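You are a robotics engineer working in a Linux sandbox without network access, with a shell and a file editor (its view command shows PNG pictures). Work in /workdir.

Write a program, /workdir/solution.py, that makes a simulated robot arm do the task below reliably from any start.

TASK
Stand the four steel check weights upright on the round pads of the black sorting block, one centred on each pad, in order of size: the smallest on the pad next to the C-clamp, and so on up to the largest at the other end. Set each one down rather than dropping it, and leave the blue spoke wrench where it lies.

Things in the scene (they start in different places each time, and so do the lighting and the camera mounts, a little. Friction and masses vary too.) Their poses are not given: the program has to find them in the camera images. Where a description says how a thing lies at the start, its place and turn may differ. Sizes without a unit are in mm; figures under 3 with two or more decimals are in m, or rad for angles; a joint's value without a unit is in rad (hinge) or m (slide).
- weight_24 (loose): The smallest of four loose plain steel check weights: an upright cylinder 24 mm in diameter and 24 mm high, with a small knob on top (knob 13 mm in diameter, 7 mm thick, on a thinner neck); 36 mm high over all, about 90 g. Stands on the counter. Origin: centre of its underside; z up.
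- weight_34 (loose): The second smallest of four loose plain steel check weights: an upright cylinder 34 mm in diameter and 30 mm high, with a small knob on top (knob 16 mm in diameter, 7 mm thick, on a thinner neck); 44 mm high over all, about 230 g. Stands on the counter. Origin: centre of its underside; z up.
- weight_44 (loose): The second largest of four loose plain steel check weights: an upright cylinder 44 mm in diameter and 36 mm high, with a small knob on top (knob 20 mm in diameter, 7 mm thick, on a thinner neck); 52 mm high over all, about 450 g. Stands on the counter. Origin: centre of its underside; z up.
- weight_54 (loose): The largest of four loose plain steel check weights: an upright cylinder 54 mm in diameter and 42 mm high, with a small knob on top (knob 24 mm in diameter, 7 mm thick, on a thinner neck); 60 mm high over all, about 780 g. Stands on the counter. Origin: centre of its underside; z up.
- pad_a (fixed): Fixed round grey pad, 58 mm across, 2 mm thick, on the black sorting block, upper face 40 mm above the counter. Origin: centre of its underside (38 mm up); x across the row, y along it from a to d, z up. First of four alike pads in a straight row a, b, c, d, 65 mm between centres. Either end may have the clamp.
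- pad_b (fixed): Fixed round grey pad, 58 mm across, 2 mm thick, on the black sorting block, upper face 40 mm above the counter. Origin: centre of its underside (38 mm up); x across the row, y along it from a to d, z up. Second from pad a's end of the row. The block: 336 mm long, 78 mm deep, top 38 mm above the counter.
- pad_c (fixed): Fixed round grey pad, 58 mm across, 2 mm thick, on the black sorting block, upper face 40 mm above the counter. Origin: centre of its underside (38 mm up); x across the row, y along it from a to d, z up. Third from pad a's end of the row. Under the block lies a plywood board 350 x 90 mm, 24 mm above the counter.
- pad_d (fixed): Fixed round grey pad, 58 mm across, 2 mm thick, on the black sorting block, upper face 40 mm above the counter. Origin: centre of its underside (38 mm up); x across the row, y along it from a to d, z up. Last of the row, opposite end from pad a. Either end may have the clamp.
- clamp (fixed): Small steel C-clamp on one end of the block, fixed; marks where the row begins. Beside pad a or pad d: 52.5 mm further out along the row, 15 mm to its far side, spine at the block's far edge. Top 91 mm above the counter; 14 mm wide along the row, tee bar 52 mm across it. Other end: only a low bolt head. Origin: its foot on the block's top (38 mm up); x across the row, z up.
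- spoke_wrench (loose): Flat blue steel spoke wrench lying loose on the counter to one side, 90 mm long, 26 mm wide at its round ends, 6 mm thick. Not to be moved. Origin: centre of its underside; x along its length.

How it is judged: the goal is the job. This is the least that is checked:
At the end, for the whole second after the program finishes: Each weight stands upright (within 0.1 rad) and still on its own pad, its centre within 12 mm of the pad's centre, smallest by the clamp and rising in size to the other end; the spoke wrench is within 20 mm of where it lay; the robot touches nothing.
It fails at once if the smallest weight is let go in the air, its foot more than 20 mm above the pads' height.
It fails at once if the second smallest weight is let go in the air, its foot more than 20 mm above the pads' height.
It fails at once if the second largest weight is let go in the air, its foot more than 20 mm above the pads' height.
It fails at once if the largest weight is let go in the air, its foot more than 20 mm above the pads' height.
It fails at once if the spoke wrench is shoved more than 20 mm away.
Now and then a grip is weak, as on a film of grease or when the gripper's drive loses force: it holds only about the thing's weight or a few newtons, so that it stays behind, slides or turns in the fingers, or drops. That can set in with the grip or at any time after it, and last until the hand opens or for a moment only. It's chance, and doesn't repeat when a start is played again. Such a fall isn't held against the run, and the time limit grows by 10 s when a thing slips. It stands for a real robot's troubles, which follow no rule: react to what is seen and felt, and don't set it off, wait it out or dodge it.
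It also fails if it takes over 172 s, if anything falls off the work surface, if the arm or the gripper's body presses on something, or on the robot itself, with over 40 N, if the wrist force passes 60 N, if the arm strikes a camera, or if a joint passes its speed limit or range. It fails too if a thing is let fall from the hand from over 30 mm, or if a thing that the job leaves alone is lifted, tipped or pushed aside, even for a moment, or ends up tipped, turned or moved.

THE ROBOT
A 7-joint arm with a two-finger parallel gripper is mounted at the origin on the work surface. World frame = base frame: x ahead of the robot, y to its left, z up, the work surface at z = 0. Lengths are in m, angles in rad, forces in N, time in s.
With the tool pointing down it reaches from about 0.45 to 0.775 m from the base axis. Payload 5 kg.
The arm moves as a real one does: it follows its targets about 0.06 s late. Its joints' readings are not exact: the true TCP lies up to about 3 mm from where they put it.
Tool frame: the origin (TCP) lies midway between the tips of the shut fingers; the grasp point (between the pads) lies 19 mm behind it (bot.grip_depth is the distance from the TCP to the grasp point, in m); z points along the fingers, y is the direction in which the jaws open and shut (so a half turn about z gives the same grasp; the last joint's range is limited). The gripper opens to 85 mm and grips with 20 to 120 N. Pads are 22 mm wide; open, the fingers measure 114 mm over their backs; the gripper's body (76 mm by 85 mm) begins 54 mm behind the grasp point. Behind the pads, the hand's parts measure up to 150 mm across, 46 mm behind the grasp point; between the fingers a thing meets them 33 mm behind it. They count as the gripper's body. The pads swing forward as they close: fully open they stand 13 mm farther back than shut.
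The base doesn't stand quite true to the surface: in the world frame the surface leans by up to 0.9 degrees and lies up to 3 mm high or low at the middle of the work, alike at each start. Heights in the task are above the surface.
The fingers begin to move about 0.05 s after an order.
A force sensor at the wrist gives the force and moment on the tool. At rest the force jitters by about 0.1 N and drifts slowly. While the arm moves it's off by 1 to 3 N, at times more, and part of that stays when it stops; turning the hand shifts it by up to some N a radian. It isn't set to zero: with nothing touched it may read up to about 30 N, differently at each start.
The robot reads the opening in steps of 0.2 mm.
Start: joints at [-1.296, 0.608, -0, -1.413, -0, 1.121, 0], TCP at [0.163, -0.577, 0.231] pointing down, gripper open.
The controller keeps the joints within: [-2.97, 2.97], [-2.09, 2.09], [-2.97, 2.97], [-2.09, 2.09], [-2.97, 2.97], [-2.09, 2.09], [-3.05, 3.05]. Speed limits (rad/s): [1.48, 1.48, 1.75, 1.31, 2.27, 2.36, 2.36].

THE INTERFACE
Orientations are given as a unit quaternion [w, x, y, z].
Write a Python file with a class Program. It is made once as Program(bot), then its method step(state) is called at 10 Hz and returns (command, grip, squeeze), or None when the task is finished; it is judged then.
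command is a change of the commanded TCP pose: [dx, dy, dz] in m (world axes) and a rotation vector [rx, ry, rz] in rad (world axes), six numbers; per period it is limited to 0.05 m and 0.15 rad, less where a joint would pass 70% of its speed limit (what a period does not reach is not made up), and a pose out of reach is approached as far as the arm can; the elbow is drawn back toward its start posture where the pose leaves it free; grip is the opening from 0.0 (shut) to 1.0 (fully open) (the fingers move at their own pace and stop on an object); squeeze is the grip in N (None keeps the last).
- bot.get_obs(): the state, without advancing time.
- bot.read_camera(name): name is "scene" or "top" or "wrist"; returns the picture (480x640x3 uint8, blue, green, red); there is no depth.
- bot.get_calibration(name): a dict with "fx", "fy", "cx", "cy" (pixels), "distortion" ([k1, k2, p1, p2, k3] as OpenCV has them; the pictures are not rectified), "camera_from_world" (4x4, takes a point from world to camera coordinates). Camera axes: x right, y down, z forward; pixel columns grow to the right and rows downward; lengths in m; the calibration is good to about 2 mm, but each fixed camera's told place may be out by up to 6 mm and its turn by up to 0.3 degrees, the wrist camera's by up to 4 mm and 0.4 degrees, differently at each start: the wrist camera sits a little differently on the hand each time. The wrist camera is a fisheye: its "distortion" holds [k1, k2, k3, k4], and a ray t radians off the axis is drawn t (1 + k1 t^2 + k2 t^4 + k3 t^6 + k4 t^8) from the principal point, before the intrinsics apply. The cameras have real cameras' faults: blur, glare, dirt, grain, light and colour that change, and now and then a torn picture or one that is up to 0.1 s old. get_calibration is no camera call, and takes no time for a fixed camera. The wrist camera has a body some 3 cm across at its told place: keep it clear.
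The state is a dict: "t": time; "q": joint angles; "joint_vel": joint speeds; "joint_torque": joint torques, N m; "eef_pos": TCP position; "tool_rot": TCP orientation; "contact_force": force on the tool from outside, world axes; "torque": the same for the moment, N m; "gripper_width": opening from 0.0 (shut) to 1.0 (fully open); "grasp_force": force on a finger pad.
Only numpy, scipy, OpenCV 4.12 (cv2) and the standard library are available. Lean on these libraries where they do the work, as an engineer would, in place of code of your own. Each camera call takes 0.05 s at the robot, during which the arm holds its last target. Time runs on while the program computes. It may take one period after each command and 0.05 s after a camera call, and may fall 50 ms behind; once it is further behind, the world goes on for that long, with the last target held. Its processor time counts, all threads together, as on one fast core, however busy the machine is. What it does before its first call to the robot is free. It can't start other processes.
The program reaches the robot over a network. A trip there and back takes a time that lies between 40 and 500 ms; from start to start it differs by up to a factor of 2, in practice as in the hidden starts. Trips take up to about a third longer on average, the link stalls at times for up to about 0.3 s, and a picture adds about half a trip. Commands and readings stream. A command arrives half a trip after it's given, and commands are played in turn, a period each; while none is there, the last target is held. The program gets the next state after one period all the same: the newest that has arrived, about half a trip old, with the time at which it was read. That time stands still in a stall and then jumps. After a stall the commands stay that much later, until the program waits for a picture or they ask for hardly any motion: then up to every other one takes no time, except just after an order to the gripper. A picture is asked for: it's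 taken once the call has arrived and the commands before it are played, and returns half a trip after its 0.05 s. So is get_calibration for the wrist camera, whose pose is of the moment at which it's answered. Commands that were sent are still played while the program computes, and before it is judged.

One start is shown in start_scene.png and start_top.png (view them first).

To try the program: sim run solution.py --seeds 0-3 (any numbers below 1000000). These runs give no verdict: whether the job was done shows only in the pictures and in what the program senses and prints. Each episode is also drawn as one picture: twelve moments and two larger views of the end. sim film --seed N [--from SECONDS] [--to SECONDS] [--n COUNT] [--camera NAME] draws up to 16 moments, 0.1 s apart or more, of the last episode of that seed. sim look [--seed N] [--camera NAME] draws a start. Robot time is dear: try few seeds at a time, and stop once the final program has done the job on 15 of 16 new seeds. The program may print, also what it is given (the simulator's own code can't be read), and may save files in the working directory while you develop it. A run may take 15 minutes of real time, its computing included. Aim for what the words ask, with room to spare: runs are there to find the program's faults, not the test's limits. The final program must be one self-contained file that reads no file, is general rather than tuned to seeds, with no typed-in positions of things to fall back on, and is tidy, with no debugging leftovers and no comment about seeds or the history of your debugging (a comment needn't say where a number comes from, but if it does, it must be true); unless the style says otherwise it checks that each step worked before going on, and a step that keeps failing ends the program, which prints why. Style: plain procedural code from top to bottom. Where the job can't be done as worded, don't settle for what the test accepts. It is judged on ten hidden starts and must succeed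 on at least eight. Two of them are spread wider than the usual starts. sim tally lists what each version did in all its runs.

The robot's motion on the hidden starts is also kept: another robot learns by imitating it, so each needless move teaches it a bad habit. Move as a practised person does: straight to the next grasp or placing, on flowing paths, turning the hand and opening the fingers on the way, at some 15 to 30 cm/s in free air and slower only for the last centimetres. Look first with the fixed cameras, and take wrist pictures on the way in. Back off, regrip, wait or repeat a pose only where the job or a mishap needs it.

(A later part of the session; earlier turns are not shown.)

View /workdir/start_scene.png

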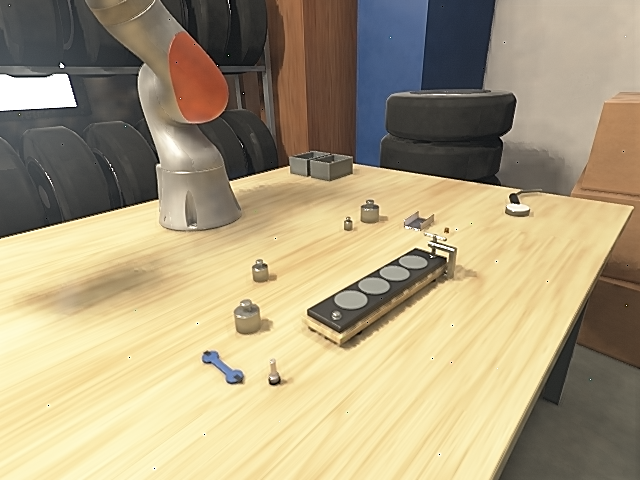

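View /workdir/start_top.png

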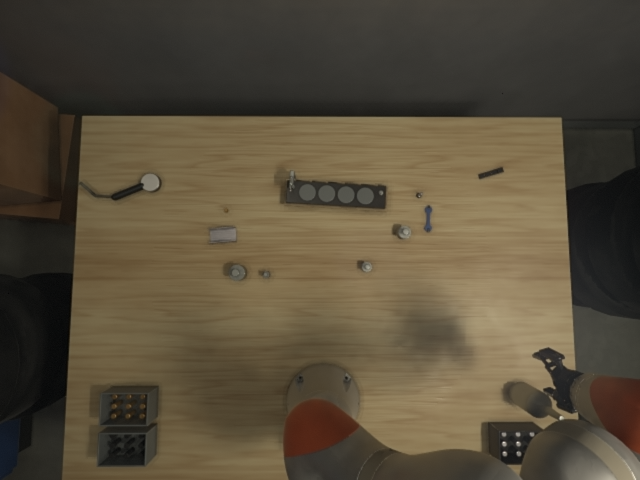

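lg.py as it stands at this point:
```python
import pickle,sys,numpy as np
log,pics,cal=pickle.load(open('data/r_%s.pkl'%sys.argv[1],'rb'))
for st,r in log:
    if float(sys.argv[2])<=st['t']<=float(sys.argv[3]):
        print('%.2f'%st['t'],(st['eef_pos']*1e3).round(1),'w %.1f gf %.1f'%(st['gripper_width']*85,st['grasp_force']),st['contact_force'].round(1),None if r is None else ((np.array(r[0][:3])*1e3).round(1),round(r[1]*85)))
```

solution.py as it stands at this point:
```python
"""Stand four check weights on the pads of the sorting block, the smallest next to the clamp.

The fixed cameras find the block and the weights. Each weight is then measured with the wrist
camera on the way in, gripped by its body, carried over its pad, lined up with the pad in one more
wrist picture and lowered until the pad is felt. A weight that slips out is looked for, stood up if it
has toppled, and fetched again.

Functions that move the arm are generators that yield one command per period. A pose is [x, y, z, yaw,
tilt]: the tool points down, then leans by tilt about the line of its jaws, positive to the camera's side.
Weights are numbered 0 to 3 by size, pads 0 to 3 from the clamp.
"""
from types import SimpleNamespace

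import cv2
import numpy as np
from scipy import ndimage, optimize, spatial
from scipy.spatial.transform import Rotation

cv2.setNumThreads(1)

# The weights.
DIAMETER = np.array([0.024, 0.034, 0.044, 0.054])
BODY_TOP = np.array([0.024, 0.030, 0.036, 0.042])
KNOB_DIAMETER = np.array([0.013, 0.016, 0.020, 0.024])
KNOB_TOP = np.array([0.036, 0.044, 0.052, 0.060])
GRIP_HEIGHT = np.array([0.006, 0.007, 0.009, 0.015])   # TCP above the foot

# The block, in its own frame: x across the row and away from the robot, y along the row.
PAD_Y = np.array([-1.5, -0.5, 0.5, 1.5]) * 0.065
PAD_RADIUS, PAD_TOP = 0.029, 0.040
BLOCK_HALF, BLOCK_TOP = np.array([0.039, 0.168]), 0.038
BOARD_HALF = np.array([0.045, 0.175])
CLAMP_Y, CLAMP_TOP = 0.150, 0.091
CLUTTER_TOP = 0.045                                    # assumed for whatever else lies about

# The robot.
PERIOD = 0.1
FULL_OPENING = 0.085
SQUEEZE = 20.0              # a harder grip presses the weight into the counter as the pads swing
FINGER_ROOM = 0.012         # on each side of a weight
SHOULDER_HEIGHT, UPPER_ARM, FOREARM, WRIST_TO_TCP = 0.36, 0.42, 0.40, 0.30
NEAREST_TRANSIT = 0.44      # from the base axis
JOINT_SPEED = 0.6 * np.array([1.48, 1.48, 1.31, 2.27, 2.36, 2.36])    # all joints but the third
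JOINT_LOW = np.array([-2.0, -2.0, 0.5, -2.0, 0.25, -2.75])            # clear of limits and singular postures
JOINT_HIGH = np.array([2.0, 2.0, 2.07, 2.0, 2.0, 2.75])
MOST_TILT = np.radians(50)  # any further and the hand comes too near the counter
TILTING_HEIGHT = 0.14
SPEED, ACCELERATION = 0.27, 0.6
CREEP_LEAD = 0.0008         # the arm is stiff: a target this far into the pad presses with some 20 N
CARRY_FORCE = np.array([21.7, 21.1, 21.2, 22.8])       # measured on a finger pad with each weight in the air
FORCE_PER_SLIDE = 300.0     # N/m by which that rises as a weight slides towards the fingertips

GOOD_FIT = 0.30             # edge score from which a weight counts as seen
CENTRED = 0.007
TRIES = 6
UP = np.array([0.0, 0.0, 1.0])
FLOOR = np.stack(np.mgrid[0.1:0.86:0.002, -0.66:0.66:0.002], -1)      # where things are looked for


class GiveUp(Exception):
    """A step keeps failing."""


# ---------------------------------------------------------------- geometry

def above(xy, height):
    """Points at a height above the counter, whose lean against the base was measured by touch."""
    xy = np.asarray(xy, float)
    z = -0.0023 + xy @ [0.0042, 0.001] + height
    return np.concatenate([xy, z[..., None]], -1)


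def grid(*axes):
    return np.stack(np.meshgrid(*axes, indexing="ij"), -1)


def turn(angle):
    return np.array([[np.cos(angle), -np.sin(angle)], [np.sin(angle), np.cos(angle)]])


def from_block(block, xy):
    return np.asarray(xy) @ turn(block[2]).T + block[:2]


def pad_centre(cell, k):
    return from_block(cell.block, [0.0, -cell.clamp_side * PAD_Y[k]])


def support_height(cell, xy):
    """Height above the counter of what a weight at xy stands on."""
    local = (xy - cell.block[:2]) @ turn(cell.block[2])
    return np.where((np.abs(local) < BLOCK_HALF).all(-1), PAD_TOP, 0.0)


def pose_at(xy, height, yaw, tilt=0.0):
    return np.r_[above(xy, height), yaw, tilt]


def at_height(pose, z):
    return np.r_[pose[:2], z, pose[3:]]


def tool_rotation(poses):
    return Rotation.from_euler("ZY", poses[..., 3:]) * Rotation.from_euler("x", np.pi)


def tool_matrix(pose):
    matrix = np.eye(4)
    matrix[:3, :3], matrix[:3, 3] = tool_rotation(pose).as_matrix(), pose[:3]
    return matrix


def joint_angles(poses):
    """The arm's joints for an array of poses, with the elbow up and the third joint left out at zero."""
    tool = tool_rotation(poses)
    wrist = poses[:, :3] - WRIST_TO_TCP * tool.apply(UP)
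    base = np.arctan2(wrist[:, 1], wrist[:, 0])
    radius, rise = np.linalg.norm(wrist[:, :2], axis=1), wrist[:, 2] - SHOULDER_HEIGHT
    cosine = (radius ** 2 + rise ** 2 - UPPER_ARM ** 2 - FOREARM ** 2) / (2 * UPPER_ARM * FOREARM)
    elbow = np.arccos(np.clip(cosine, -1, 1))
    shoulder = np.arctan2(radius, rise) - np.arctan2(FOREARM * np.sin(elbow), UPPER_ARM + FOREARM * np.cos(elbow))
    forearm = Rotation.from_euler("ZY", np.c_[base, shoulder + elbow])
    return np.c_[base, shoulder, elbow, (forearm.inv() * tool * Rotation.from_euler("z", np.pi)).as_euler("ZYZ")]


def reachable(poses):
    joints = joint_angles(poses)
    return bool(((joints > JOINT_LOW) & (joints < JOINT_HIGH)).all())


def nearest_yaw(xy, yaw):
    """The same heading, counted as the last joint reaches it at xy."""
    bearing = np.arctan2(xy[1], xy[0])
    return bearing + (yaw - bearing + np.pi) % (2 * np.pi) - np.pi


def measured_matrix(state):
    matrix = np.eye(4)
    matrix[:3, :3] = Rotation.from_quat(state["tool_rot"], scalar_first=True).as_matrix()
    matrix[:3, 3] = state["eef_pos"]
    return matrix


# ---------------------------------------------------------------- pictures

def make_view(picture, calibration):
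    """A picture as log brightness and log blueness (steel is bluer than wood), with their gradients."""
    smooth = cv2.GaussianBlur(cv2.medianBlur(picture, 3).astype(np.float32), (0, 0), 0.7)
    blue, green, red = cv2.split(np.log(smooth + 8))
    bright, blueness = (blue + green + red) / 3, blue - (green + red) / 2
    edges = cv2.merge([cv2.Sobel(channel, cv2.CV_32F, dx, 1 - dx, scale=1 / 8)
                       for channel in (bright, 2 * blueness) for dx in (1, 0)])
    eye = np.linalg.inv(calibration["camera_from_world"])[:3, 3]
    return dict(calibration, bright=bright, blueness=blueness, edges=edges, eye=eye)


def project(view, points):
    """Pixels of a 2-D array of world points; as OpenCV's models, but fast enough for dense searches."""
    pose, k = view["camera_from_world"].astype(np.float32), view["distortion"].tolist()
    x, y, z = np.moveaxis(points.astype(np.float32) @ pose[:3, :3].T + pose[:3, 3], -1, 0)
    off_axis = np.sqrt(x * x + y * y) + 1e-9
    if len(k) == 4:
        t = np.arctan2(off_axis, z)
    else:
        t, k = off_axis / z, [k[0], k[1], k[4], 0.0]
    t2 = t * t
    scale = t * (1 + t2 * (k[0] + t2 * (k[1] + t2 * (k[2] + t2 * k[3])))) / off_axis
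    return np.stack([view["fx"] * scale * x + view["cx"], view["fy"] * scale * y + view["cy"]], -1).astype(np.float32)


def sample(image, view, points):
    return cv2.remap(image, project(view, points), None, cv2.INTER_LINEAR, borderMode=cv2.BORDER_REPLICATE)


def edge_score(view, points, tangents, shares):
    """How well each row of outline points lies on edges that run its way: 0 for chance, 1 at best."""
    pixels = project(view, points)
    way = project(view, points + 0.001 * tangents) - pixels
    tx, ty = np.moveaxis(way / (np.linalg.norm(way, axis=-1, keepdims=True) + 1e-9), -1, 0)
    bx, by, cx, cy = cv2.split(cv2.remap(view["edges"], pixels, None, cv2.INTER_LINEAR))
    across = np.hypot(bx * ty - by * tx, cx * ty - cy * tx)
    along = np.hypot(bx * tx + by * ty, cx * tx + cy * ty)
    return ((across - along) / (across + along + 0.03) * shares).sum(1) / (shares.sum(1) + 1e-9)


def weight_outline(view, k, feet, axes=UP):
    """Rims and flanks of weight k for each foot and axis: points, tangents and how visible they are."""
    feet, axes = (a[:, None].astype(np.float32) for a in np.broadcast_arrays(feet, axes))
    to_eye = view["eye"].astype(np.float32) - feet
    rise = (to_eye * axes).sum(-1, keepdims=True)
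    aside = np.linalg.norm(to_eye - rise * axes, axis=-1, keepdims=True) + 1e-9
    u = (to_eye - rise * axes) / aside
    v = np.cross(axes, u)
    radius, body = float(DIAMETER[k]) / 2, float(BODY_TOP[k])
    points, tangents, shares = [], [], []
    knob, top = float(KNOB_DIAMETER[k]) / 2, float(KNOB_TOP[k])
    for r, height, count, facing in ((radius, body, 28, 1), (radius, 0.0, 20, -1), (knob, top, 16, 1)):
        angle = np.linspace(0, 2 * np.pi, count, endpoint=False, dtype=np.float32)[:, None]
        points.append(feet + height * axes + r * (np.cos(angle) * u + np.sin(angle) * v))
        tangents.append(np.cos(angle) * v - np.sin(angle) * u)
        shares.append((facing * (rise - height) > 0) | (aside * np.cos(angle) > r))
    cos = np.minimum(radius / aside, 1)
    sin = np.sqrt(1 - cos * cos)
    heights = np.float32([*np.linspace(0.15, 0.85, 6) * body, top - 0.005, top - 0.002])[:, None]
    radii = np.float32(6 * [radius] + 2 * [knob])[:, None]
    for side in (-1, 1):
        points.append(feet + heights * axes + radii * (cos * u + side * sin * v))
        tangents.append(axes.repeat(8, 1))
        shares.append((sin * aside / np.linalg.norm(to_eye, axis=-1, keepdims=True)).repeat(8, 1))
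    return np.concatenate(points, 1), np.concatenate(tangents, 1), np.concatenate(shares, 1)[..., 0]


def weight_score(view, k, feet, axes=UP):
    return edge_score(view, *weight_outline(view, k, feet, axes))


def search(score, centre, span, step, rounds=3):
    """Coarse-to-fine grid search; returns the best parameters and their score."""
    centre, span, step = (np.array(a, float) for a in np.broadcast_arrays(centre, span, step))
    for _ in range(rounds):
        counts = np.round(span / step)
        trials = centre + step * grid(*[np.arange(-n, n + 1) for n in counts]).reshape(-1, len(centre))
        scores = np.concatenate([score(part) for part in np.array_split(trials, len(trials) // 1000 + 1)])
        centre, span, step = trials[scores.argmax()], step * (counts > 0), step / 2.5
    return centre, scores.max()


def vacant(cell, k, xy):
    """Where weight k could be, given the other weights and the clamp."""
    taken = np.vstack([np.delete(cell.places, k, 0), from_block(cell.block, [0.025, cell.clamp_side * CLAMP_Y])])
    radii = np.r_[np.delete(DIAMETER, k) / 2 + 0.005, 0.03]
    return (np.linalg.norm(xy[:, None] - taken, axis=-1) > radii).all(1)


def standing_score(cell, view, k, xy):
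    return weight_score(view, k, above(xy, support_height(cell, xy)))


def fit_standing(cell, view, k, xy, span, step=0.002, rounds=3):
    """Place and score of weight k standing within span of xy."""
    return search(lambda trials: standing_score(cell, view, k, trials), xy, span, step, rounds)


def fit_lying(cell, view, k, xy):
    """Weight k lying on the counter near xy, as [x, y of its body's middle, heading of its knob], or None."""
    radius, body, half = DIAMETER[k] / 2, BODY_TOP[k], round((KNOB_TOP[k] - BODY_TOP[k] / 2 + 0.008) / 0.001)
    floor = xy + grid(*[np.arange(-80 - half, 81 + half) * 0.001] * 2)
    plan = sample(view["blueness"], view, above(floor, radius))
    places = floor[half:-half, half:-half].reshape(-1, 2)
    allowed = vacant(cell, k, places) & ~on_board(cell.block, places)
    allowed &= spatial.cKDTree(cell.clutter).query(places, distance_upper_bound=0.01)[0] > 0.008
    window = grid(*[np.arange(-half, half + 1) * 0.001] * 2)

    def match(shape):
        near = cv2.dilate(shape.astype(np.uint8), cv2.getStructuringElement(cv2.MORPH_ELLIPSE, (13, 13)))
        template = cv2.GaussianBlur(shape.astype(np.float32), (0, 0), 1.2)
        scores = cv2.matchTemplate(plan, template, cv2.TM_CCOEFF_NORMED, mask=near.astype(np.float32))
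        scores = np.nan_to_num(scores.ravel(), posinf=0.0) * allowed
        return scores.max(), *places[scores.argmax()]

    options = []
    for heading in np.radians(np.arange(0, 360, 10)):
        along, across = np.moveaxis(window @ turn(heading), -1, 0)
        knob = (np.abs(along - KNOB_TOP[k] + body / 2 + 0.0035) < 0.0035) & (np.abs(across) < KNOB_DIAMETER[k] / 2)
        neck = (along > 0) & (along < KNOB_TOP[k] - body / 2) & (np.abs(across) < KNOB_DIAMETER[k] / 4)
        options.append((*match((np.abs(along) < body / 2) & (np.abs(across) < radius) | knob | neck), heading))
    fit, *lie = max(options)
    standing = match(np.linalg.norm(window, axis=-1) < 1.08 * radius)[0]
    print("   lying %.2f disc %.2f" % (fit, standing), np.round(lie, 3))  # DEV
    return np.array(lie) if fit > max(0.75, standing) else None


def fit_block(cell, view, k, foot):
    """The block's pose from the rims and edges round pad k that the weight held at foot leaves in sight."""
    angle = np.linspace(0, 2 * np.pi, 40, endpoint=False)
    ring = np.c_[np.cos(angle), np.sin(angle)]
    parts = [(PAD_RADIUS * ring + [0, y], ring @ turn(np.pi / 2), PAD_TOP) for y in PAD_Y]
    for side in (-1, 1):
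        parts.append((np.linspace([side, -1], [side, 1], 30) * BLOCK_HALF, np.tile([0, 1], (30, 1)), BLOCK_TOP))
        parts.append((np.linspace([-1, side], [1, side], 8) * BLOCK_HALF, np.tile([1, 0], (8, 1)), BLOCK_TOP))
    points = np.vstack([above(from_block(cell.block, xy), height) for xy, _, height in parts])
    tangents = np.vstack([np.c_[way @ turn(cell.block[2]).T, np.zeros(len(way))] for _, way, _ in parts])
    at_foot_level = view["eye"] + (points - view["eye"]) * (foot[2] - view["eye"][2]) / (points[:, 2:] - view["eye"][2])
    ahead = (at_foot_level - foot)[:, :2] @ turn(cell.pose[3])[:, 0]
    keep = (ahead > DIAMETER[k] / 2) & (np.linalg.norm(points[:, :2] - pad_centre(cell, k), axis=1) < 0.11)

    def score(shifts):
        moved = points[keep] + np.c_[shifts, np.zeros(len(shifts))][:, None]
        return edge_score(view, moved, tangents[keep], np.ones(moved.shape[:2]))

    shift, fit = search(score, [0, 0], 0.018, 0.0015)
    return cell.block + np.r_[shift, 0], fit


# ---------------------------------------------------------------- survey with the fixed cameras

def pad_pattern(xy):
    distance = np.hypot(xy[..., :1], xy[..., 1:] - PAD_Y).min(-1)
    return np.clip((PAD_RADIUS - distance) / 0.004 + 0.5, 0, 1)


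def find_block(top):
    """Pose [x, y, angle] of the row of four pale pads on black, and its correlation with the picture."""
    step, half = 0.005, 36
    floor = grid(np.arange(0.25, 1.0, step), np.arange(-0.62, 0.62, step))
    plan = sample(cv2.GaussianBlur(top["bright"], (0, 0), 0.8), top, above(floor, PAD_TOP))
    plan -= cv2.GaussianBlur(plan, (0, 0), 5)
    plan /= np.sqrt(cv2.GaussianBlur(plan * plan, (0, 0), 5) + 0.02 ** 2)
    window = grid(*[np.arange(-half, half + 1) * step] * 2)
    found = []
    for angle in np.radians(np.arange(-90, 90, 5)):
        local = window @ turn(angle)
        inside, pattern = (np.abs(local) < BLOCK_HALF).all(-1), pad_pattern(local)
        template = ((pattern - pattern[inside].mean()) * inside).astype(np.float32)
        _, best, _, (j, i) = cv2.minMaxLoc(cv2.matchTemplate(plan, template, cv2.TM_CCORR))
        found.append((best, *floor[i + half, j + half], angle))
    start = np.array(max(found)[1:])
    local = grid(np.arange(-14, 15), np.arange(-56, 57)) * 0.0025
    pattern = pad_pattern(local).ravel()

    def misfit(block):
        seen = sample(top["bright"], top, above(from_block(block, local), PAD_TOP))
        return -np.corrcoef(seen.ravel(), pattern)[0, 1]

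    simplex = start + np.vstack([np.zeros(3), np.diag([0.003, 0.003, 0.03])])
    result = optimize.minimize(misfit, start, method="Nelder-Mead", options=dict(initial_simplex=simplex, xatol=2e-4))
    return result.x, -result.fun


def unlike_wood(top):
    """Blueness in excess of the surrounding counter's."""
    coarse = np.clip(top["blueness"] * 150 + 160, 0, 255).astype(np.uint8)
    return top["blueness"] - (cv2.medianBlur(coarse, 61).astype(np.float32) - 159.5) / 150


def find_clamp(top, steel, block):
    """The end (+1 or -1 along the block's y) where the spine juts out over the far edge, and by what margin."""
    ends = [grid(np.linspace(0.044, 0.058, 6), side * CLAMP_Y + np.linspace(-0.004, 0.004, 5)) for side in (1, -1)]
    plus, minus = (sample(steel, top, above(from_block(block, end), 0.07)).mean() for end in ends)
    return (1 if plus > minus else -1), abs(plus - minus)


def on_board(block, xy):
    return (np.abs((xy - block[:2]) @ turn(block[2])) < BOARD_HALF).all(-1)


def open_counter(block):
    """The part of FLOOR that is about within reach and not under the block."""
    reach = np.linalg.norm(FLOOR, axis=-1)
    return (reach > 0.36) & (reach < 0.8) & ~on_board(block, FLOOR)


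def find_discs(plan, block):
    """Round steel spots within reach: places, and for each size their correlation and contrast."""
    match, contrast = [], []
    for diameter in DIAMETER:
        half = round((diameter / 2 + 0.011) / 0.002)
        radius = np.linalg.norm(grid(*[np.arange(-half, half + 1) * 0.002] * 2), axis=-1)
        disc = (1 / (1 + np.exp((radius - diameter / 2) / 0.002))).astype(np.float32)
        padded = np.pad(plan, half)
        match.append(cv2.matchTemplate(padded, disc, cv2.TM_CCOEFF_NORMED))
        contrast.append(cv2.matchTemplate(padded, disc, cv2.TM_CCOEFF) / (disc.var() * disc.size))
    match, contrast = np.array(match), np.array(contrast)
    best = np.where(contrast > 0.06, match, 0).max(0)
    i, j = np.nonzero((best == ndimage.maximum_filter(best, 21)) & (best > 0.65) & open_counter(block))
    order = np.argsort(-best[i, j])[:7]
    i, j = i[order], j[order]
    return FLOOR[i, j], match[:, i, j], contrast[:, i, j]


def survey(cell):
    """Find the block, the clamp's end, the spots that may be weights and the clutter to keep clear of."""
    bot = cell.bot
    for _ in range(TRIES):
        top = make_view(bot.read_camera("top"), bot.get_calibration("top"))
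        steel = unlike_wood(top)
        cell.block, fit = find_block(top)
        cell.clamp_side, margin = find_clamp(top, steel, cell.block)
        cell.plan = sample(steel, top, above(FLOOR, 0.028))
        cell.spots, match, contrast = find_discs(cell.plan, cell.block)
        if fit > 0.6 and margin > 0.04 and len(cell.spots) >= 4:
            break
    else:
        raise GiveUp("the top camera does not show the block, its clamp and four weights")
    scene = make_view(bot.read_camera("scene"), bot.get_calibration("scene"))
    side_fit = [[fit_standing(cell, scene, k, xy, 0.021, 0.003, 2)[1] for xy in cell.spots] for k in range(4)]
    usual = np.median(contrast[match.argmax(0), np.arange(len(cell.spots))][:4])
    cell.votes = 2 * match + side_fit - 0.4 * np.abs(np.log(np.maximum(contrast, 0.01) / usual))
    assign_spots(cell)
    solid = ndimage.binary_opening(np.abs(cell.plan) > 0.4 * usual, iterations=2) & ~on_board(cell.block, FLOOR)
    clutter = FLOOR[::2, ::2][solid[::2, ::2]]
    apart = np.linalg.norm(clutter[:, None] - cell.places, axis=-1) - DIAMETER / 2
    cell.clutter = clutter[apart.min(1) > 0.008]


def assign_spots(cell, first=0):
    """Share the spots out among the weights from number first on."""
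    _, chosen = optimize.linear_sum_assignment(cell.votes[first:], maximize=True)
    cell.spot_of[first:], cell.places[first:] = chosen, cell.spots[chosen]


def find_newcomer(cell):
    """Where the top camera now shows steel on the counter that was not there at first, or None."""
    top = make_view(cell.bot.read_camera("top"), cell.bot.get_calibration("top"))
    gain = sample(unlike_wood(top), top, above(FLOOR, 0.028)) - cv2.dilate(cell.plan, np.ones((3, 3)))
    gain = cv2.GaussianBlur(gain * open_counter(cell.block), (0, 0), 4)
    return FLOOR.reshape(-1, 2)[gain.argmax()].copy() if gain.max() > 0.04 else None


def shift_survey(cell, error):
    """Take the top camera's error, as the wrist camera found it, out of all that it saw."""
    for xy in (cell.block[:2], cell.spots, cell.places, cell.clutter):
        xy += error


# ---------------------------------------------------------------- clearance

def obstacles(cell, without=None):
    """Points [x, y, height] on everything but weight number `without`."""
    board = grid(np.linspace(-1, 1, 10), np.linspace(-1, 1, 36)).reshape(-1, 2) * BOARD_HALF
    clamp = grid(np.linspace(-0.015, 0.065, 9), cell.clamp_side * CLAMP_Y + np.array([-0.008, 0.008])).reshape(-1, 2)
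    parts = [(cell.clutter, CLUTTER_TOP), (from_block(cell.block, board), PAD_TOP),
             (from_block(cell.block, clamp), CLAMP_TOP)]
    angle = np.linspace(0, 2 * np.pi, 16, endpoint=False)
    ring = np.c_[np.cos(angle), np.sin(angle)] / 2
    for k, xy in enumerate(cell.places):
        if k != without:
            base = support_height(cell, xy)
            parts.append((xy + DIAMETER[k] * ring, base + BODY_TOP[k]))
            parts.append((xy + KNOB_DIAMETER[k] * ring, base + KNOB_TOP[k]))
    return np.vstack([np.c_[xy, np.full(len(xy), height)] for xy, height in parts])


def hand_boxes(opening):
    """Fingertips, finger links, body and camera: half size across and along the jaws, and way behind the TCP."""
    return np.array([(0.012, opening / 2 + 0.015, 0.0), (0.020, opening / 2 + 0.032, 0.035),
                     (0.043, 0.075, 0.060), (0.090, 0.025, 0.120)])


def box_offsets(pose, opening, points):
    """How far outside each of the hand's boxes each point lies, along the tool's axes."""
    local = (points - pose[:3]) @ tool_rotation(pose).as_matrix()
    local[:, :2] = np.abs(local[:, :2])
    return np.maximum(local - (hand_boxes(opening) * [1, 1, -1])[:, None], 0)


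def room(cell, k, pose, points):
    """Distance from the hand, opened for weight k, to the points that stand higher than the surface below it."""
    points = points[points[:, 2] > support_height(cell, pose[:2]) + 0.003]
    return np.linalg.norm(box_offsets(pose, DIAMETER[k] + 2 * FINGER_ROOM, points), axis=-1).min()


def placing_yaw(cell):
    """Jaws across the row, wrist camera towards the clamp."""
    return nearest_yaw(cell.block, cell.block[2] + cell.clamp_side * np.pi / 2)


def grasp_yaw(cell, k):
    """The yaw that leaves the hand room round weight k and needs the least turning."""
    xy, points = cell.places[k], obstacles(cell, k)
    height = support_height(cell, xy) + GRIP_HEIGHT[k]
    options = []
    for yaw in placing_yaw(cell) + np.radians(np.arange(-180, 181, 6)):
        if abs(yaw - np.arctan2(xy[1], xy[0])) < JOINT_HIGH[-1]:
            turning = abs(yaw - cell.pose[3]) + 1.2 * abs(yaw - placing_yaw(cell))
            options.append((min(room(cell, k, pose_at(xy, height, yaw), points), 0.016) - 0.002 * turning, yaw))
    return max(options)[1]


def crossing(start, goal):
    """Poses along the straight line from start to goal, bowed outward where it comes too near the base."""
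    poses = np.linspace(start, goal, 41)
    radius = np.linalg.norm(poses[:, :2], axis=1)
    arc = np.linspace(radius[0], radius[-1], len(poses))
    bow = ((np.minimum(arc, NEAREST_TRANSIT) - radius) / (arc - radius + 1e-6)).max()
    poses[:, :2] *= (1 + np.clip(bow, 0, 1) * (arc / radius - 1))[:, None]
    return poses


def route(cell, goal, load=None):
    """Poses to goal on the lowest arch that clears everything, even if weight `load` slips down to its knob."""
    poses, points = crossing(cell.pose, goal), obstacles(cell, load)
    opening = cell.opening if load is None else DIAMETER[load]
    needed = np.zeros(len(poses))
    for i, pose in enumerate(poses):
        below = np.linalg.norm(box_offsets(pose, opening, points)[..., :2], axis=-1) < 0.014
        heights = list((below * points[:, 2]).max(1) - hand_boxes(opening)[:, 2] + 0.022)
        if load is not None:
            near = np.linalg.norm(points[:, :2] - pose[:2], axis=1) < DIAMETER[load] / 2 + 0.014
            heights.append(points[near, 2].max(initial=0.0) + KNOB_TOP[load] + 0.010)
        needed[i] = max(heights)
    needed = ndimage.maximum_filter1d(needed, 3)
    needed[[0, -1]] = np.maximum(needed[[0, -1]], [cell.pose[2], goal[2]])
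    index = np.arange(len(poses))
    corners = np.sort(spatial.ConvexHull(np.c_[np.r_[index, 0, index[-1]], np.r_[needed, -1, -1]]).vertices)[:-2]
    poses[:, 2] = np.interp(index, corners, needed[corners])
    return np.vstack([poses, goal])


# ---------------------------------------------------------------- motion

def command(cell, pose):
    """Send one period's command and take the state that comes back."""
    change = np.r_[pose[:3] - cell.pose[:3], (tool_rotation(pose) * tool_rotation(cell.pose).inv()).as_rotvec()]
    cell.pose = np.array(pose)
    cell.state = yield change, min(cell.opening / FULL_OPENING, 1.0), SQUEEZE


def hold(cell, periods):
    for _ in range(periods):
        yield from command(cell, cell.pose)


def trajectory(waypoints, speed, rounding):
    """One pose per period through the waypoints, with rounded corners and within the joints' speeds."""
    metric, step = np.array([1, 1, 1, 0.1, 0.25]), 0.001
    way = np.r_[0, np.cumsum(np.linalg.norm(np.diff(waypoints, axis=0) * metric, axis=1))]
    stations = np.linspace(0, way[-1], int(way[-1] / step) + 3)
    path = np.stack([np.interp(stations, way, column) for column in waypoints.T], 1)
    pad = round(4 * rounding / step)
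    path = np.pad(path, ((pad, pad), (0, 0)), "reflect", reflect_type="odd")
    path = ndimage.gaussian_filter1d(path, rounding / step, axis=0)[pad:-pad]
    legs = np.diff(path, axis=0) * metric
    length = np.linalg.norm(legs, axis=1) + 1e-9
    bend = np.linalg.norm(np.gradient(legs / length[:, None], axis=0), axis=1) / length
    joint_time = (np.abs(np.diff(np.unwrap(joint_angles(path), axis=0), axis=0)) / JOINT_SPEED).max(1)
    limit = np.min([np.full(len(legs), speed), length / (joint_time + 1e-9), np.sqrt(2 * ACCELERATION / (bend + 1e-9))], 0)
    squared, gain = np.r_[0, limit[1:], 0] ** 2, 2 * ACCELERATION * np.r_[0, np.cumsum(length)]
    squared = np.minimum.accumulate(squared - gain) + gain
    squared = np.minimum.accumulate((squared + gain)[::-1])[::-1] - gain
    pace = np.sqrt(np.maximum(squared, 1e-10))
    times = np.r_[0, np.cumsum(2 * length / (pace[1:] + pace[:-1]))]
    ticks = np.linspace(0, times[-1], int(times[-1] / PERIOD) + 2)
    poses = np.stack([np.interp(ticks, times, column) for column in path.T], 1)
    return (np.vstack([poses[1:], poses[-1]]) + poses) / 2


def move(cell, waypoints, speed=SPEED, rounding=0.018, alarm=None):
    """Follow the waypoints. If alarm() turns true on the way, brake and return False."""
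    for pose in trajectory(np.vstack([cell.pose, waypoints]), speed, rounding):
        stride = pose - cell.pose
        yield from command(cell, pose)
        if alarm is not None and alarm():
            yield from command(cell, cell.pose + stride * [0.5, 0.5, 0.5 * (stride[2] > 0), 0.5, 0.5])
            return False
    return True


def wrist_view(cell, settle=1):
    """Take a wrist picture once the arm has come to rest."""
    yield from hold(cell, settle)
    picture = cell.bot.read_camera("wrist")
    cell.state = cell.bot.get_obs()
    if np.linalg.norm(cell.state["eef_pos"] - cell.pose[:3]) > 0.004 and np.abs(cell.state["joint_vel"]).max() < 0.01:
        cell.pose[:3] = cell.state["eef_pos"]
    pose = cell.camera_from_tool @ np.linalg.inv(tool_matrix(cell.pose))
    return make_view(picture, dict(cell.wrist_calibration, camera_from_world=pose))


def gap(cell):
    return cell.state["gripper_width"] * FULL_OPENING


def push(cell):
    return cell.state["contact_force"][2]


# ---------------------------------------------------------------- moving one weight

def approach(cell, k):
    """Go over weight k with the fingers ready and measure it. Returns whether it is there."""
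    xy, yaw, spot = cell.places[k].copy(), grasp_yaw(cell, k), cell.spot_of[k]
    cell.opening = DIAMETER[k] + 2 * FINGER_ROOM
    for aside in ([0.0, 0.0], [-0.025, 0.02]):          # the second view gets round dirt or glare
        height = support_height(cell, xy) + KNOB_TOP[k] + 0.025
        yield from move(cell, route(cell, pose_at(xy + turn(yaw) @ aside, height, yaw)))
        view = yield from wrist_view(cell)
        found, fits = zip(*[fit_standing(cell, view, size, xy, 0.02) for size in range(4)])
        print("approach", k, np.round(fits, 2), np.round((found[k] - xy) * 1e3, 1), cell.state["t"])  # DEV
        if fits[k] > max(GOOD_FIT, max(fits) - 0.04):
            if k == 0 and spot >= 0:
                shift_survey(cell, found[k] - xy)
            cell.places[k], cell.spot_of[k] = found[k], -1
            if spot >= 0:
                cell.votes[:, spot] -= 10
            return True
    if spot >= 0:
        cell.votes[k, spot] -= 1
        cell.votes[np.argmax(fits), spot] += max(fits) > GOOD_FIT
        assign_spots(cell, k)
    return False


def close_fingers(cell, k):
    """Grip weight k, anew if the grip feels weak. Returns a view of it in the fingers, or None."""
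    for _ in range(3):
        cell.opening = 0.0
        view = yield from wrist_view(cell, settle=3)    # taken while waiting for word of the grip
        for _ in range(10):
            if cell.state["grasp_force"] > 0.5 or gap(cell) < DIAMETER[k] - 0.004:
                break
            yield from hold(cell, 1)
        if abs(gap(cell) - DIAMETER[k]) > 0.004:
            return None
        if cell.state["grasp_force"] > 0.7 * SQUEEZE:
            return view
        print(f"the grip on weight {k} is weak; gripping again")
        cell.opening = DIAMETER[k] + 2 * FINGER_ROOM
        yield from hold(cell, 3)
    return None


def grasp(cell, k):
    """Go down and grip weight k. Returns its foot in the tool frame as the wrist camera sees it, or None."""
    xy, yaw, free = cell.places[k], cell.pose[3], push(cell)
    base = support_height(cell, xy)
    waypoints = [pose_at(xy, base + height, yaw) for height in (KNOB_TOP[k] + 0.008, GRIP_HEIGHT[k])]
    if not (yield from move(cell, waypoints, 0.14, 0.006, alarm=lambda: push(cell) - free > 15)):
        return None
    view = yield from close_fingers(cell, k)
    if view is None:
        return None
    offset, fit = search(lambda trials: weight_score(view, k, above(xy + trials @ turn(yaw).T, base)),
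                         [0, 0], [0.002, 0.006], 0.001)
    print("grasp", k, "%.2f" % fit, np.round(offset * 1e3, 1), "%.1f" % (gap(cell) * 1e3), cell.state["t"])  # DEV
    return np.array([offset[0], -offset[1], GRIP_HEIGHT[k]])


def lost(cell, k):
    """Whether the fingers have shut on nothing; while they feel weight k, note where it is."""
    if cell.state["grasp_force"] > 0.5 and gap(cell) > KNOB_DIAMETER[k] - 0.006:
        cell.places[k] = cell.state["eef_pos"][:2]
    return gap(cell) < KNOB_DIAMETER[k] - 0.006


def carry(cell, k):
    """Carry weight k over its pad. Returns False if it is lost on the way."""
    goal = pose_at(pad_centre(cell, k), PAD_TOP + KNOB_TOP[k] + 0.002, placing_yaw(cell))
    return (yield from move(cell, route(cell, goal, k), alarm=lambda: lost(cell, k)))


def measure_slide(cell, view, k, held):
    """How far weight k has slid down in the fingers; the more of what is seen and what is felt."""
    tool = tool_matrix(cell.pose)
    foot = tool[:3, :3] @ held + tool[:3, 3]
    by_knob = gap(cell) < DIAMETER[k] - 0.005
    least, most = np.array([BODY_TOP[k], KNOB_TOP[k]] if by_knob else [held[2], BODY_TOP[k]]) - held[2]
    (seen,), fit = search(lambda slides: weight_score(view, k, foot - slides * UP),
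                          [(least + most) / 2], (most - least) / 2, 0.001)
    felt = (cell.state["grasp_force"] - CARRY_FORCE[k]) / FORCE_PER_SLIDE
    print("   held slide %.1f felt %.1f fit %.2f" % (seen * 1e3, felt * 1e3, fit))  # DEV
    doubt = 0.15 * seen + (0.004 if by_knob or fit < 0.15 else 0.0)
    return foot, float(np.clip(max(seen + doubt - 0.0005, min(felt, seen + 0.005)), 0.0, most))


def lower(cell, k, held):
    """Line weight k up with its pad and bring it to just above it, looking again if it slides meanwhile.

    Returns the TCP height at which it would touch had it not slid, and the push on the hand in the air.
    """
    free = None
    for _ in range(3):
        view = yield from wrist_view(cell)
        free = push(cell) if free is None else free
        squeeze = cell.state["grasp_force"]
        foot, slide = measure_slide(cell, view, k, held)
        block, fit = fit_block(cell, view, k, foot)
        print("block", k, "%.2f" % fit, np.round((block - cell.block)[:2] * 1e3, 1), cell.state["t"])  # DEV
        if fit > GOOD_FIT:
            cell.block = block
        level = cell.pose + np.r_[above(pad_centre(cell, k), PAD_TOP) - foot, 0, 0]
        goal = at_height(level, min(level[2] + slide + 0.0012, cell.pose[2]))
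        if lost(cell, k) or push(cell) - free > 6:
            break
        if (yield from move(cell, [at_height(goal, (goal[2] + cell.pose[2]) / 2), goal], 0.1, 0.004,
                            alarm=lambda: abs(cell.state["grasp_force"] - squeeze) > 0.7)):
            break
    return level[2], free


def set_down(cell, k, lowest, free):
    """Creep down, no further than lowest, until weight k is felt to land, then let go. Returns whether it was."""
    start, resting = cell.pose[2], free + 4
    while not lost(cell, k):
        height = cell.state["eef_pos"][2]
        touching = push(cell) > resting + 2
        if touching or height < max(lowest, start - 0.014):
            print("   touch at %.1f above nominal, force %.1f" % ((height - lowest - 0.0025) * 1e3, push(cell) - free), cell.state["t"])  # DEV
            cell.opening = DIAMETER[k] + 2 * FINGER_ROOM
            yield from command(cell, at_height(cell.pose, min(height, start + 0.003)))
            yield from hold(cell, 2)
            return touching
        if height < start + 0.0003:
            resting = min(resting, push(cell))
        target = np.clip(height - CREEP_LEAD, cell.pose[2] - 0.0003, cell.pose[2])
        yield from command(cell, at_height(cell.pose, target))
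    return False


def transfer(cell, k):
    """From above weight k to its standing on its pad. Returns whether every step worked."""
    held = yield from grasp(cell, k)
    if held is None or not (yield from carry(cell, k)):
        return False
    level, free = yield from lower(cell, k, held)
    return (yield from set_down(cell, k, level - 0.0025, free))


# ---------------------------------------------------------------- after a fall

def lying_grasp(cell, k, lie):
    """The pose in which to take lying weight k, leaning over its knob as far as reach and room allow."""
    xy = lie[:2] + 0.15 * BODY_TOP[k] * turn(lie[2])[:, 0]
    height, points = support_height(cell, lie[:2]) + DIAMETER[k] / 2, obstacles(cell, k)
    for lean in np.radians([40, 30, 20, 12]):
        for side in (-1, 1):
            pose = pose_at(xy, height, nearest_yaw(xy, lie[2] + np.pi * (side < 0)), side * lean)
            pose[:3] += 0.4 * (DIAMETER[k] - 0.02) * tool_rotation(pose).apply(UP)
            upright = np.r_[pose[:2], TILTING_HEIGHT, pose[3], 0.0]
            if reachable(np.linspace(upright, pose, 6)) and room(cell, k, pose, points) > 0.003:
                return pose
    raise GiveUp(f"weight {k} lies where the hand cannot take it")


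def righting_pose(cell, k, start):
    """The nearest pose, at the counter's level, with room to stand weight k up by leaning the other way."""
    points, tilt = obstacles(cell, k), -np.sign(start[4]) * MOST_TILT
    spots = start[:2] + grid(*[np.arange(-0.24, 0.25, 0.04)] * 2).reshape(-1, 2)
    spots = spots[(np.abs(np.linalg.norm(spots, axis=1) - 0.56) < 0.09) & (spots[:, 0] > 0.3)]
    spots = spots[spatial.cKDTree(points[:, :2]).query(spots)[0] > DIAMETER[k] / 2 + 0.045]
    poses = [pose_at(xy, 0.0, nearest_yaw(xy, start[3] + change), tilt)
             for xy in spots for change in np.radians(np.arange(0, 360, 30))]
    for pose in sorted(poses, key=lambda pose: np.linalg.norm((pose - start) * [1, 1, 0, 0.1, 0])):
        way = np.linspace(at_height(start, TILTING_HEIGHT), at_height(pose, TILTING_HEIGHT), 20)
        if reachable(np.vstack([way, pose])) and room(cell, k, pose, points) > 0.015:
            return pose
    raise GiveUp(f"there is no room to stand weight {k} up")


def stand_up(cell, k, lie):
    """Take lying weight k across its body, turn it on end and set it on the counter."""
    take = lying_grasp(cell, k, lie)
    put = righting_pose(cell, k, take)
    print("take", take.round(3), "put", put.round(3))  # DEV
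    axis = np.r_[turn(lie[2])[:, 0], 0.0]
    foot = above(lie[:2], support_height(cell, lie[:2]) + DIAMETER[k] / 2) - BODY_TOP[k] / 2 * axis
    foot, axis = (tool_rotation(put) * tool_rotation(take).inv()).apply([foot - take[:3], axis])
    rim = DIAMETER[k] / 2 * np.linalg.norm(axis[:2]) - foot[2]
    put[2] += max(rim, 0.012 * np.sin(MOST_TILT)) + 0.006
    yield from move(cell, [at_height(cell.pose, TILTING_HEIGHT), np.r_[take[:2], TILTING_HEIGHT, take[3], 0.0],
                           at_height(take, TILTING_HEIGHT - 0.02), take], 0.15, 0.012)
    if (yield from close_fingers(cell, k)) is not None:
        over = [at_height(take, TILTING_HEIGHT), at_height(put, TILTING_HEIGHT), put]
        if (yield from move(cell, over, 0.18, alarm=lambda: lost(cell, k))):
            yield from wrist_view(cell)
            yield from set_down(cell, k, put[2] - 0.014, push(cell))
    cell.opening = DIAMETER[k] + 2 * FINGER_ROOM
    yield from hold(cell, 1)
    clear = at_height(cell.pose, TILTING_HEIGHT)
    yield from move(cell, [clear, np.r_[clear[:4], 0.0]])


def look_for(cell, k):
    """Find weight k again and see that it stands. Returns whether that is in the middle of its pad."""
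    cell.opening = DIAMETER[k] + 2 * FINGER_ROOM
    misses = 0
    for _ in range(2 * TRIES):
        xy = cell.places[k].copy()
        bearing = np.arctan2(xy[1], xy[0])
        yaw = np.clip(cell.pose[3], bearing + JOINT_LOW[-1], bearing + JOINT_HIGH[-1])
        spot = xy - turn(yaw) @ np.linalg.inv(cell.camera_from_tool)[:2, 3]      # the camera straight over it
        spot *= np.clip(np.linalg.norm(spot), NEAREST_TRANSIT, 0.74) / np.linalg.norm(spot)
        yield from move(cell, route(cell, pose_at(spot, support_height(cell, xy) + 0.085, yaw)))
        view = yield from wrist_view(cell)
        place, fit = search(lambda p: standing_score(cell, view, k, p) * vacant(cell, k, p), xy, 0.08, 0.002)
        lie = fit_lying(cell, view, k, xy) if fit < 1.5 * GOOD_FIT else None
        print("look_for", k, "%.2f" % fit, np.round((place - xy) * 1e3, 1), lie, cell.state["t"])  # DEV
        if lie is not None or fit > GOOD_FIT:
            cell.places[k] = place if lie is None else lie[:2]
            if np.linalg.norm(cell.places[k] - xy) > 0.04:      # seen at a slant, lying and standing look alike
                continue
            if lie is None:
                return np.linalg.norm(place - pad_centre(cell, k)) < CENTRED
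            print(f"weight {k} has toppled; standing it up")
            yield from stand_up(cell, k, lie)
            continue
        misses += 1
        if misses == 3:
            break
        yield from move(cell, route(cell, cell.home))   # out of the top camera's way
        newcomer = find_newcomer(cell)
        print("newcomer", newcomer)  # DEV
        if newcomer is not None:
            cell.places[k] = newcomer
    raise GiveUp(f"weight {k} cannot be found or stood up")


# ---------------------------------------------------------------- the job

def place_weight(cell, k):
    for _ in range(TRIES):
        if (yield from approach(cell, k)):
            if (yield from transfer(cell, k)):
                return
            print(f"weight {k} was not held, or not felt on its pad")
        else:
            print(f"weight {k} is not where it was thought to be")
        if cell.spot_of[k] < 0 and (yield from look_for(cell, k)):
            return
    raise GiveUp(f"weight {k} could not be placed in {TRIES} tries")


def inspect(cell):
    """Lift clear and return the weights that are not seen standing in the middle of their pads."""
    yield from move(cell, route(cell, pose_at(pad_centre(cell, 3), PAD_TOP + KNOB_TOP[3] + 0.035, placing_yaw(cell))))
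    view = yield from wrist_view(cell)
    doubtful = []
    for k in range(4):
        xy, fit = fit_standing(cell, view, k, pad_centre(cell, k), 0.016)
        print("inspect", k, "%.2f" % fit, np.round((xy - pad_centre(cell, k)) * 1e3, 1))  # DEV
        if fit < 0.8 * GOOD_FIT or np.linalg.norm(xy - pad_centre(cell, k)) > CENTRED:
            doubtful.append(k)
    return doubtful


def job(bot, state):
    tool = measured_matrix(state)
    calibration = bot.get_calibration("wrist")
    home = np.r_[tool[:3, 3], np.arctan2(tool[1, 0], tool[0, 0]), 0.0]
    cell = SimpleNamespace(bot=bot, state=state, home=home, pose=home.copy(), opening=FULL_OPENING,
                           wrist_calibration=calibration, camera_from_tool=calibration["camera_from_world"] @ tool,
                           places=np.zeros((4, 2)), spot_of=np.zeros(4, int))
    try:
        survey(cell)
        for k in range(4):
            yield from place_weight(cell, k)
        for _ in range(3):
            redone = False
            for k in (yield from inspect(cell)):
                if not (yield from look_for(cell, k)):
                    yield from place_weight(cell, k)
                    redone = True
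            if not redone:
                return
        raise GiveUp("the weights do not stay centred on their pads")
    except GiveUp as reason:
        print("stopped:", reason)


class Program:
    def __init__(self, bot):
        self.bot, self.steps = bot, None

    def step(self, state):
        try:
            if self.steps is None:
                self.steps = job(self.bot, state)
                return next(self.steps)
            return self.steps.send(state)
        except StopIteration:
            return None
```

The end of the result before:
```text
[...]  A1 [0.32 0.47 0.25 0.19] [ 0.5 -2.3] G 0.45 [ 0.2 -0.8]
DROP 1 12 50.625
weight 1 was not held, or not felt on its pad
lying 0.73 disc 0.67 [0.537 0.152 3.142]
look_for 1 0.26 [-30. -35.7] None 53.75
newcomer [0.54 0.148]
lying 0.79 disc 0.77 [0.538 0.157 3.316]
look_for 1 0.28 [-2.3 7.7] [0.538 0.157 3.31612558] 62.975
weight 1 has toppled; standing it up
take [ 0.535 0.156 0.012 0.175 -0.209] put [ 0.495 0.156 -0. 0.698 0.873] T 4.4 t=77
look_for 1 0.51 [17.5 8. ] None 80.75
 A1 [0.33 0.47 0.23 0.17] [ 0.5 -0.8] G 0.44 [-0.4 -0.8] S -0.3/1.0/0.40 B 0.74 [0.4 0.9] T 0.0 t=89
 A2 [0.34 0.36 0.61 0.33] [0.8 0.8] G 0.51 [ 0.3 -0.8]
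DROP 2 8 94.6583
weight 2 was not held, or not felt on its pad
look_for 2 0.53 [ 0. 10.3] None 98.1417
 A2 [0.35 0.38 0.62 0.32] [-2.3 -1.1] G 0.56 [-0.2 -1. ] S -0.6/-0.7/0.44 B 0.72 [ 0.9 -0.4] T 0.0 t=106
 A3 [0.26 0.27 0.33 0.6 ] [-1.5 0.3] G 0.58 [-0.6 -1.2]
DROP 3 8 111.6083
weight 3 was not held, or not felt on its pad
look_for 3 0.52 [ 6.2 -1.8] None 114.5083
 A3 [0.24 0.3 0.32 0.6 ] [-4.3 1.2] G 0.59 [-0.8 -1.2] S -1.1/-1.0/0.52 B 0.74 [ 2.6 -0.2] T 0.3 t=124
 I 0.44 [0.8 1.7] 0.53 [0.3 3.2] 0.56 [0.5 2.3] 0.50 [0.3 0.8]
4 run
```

```bash
cd /workdir; python3 - <<'E'
s=open('solution.py').read()
def rep(a,b,n=1):
    global s
    assert s.count(a)==n,(s.count(a),a); s=s.replace(a,b)
def section(a,b,new):
    global s
    i=s.index(a);j=s.index(b,i); s=s[:i]+new+s[j:]
rep('np.radians(50)','np.radians(55)')
rep('np.radians([40, 30, 20, 12])','np.radians([35, 25, 15, 8, 0])')
rep('''    for lean in np.radians([35, 25, 15, 8, 0]):''','''    for lean in np.radians([35, 25, 15, 8, 1]):''')
rep('SPEED, ACCELERATION = 0.27, 0.6','SPEED, ACCELERATION, TURN_SPEED = 0.27, 0.6, 1.3')
rep('''    limit = np.min([np.full(len(legs), speed), length / (joint_time + 1e-9), np.sqrt(2 * ACCELERATION / (bend + 1e-9))], 0)
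''','''    turn_time = np.linalg.norm(np.diff(path[:, 3:], axis=0), axis=1) / TURN_SPEED
    limit = length / np.max([length / speed, joint_time, turn_time, length * np.sqrt(bend / (2 * ACCELERATION))], 0)
''')
section('def command','def hold','''def difference(to, start):
    """Shift and rotation vector from one tool matrix to another."""
    return np.r_[to[:3, 3] - start[:3, 3], Rotation.from_matrix(to[:3, :3] @ start[:3, :3].T).as_rotvec()]


def command(cell, pose):
    """Send one period's command and take the state that comes back."""
    change = difference(tool_matrix(pose), cell.target)
    cell.pose, cell.target = np.array(pose), tool_matrix(pose)
    cell.state = yield change, min(cell.opening / FULL_OPENING, 1.0), SQUEEZE


''')
section('def wrist_view','def gap','''def wrist_view(cell, settle=1):
    """Take a wrist picture once the arm has come to rest, first making up any way that it fell short."""
    for _ in range(3):
        yield from hold(cell, settle)
        picture = cell.bot.read_camera("wrist")
        cell.state = cell.bot.get_obs()
        error = difference(measured_matrix(cell.state), cell.target)
        if np.linalg.norm(error[:3]) < 0.002 and np.linalg.norm(error[3:]) < 0.01:
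            break
        print("   resync", error.round(4), np.abs(cell.state["joint_vel"]).max())  # DEV
        if np.abs(cell.state["joint_vel"]).max() < 0.01:
            cell.target, settle = measured_matrix(cell.state), 4
    pose = cell.camera_from_tool @ np.linalg.inv(cell.target)
    return make_view(picture, dict(cell.wrist_calibration, camera_from_world=pose))


''')
rep('pose=home.copy(), opening','pose=home.copy(), target=tool, opening')
rep('''def fit_lying(cell, view, k, xy):
    """Weight k lying on the counter near xy, as [x, y of its body's middle, heading of its knob], or None."""''','''def fit_lying(cell, view, k, xy):
    """Match the shape of weight k lying on the counter near xy to the steel in the picture.

    Returns [x, y of its body's middle, heading of its knob], the correlation, and that of a standing one.
    """''')
rep('    return np.array(lie) if fit > max(0.75, standing) else None','    return np.array(lie), fit, standing')
rep('''        lie = fit_lying(cell, view, k, xy) if fit < 1.5 * GOOD_FIT else None
''','''        lie = None
        if fit < 1.5 * GOOD_FIT:
            lie, match, standing_match = fit_lying(cell, view, k, xy)
            if match < max(0.66 if misses else 0.74, standing_match if fit > GOOD_FIT else 0.0):
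                lie = None
''')
open('solution.py','w').write(s)
E
cat > t10.py <<'E'
import pickle,io,contextlib
import numpy as np
src=open('solution.py').read()
class B:
    def read_camera(s,n): return [p[1] for p in pics if p[0]==n][0]
    def get_calibration(s,n): return cal[n]
def near(pics,t): return min([p for p in pics if p[0]=='wrist'],key=lambda p:abs(p[2]['t']-t))
for w in ['1.0','0.88','0.76']:
  M={};exec(src.replace("(np.abs(across) < radius) |","(np.abs(across) < %s*radius) |"%w),M);o=''
  for id,t,k in [('9142',10.5,0),('8814',10.4,0),('7740',36.4,1),('7740',38.2,1),('0267',10.9,0),('0267',12.5,0),('0267',21.1,0),('0267',53.7,1),('0267',62.9,1),('0267',37.1,0),('0267',80.7,1),('7740',98.9,0)]:
    log,pics,cal=pickle.load(open('data/r_%s.pkl'%id,'rb'));X=cal['wrist']['camera_from_world']@M['measured_matrix'](log[0][0])
    c=M['SimpleNamespace'](bot=B(),places=np.zeros((4,2)),spot_of=np.zeros(4,int));M['survey'](c)
    p=near(pics,t);T=M['measured_matrix'](p[2]);v=M['make_view'](p[1],dict(cal['wrist'],camera_from_world=X@np.linalg.inv(T)))
    with contextlib.redirect_stdout(io.StringIO()): l,f,d=M['fit_lying'](c,v,k,v['eye'][:2])
    o+='%.2f/%.2f(%.1f) '%(f,d,l[2])
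  print(w,o)
E
python3 t10.py
```

```text
1.0 0.90/0.84(3.1) 0.84/0.77(3.5) 0.81/0.74(3.0) 0.83/0.80(3.1) 0.82/0.77(2.8) 0.71/0.69(3.0) 0.77/0.78(2.8) 0.73/0.67(3.1) 0.79/0.77(3.3) 0.75/0.88(0.0) 0.80/0.90(1.0) 0.63/0.55(1.6) 
0.88 0.93/0.84(3.1) 0.87/0.77(3.3) 0.86/0.74(3.0) 0.88/0.80(3.1) 0.88/0.77(2.8) 0.81/0.69(2.8) 0.85/0.78(2.8) 0.82/0.67(3.1) 0.86/0.77(3.3) 0.76/0.88(0.0) 0.81/0.90(1.0) 0.65/0.55(1.6) 
0.76 0.94/0.84(3.1) 0.90/0.77(3.3) 0.90/0.74(3.0) 0.90/0.80(3.1) 0.92/0.77(2.8) 0.88/0.69(2.8) 0.89/0.78(2.8) 0.89/0.67(3.1) 0.90/0.77(3.3) 0.75/0.88(1.6) 0.76/0.90(1.0) 0.66/0.55(1.7)
```

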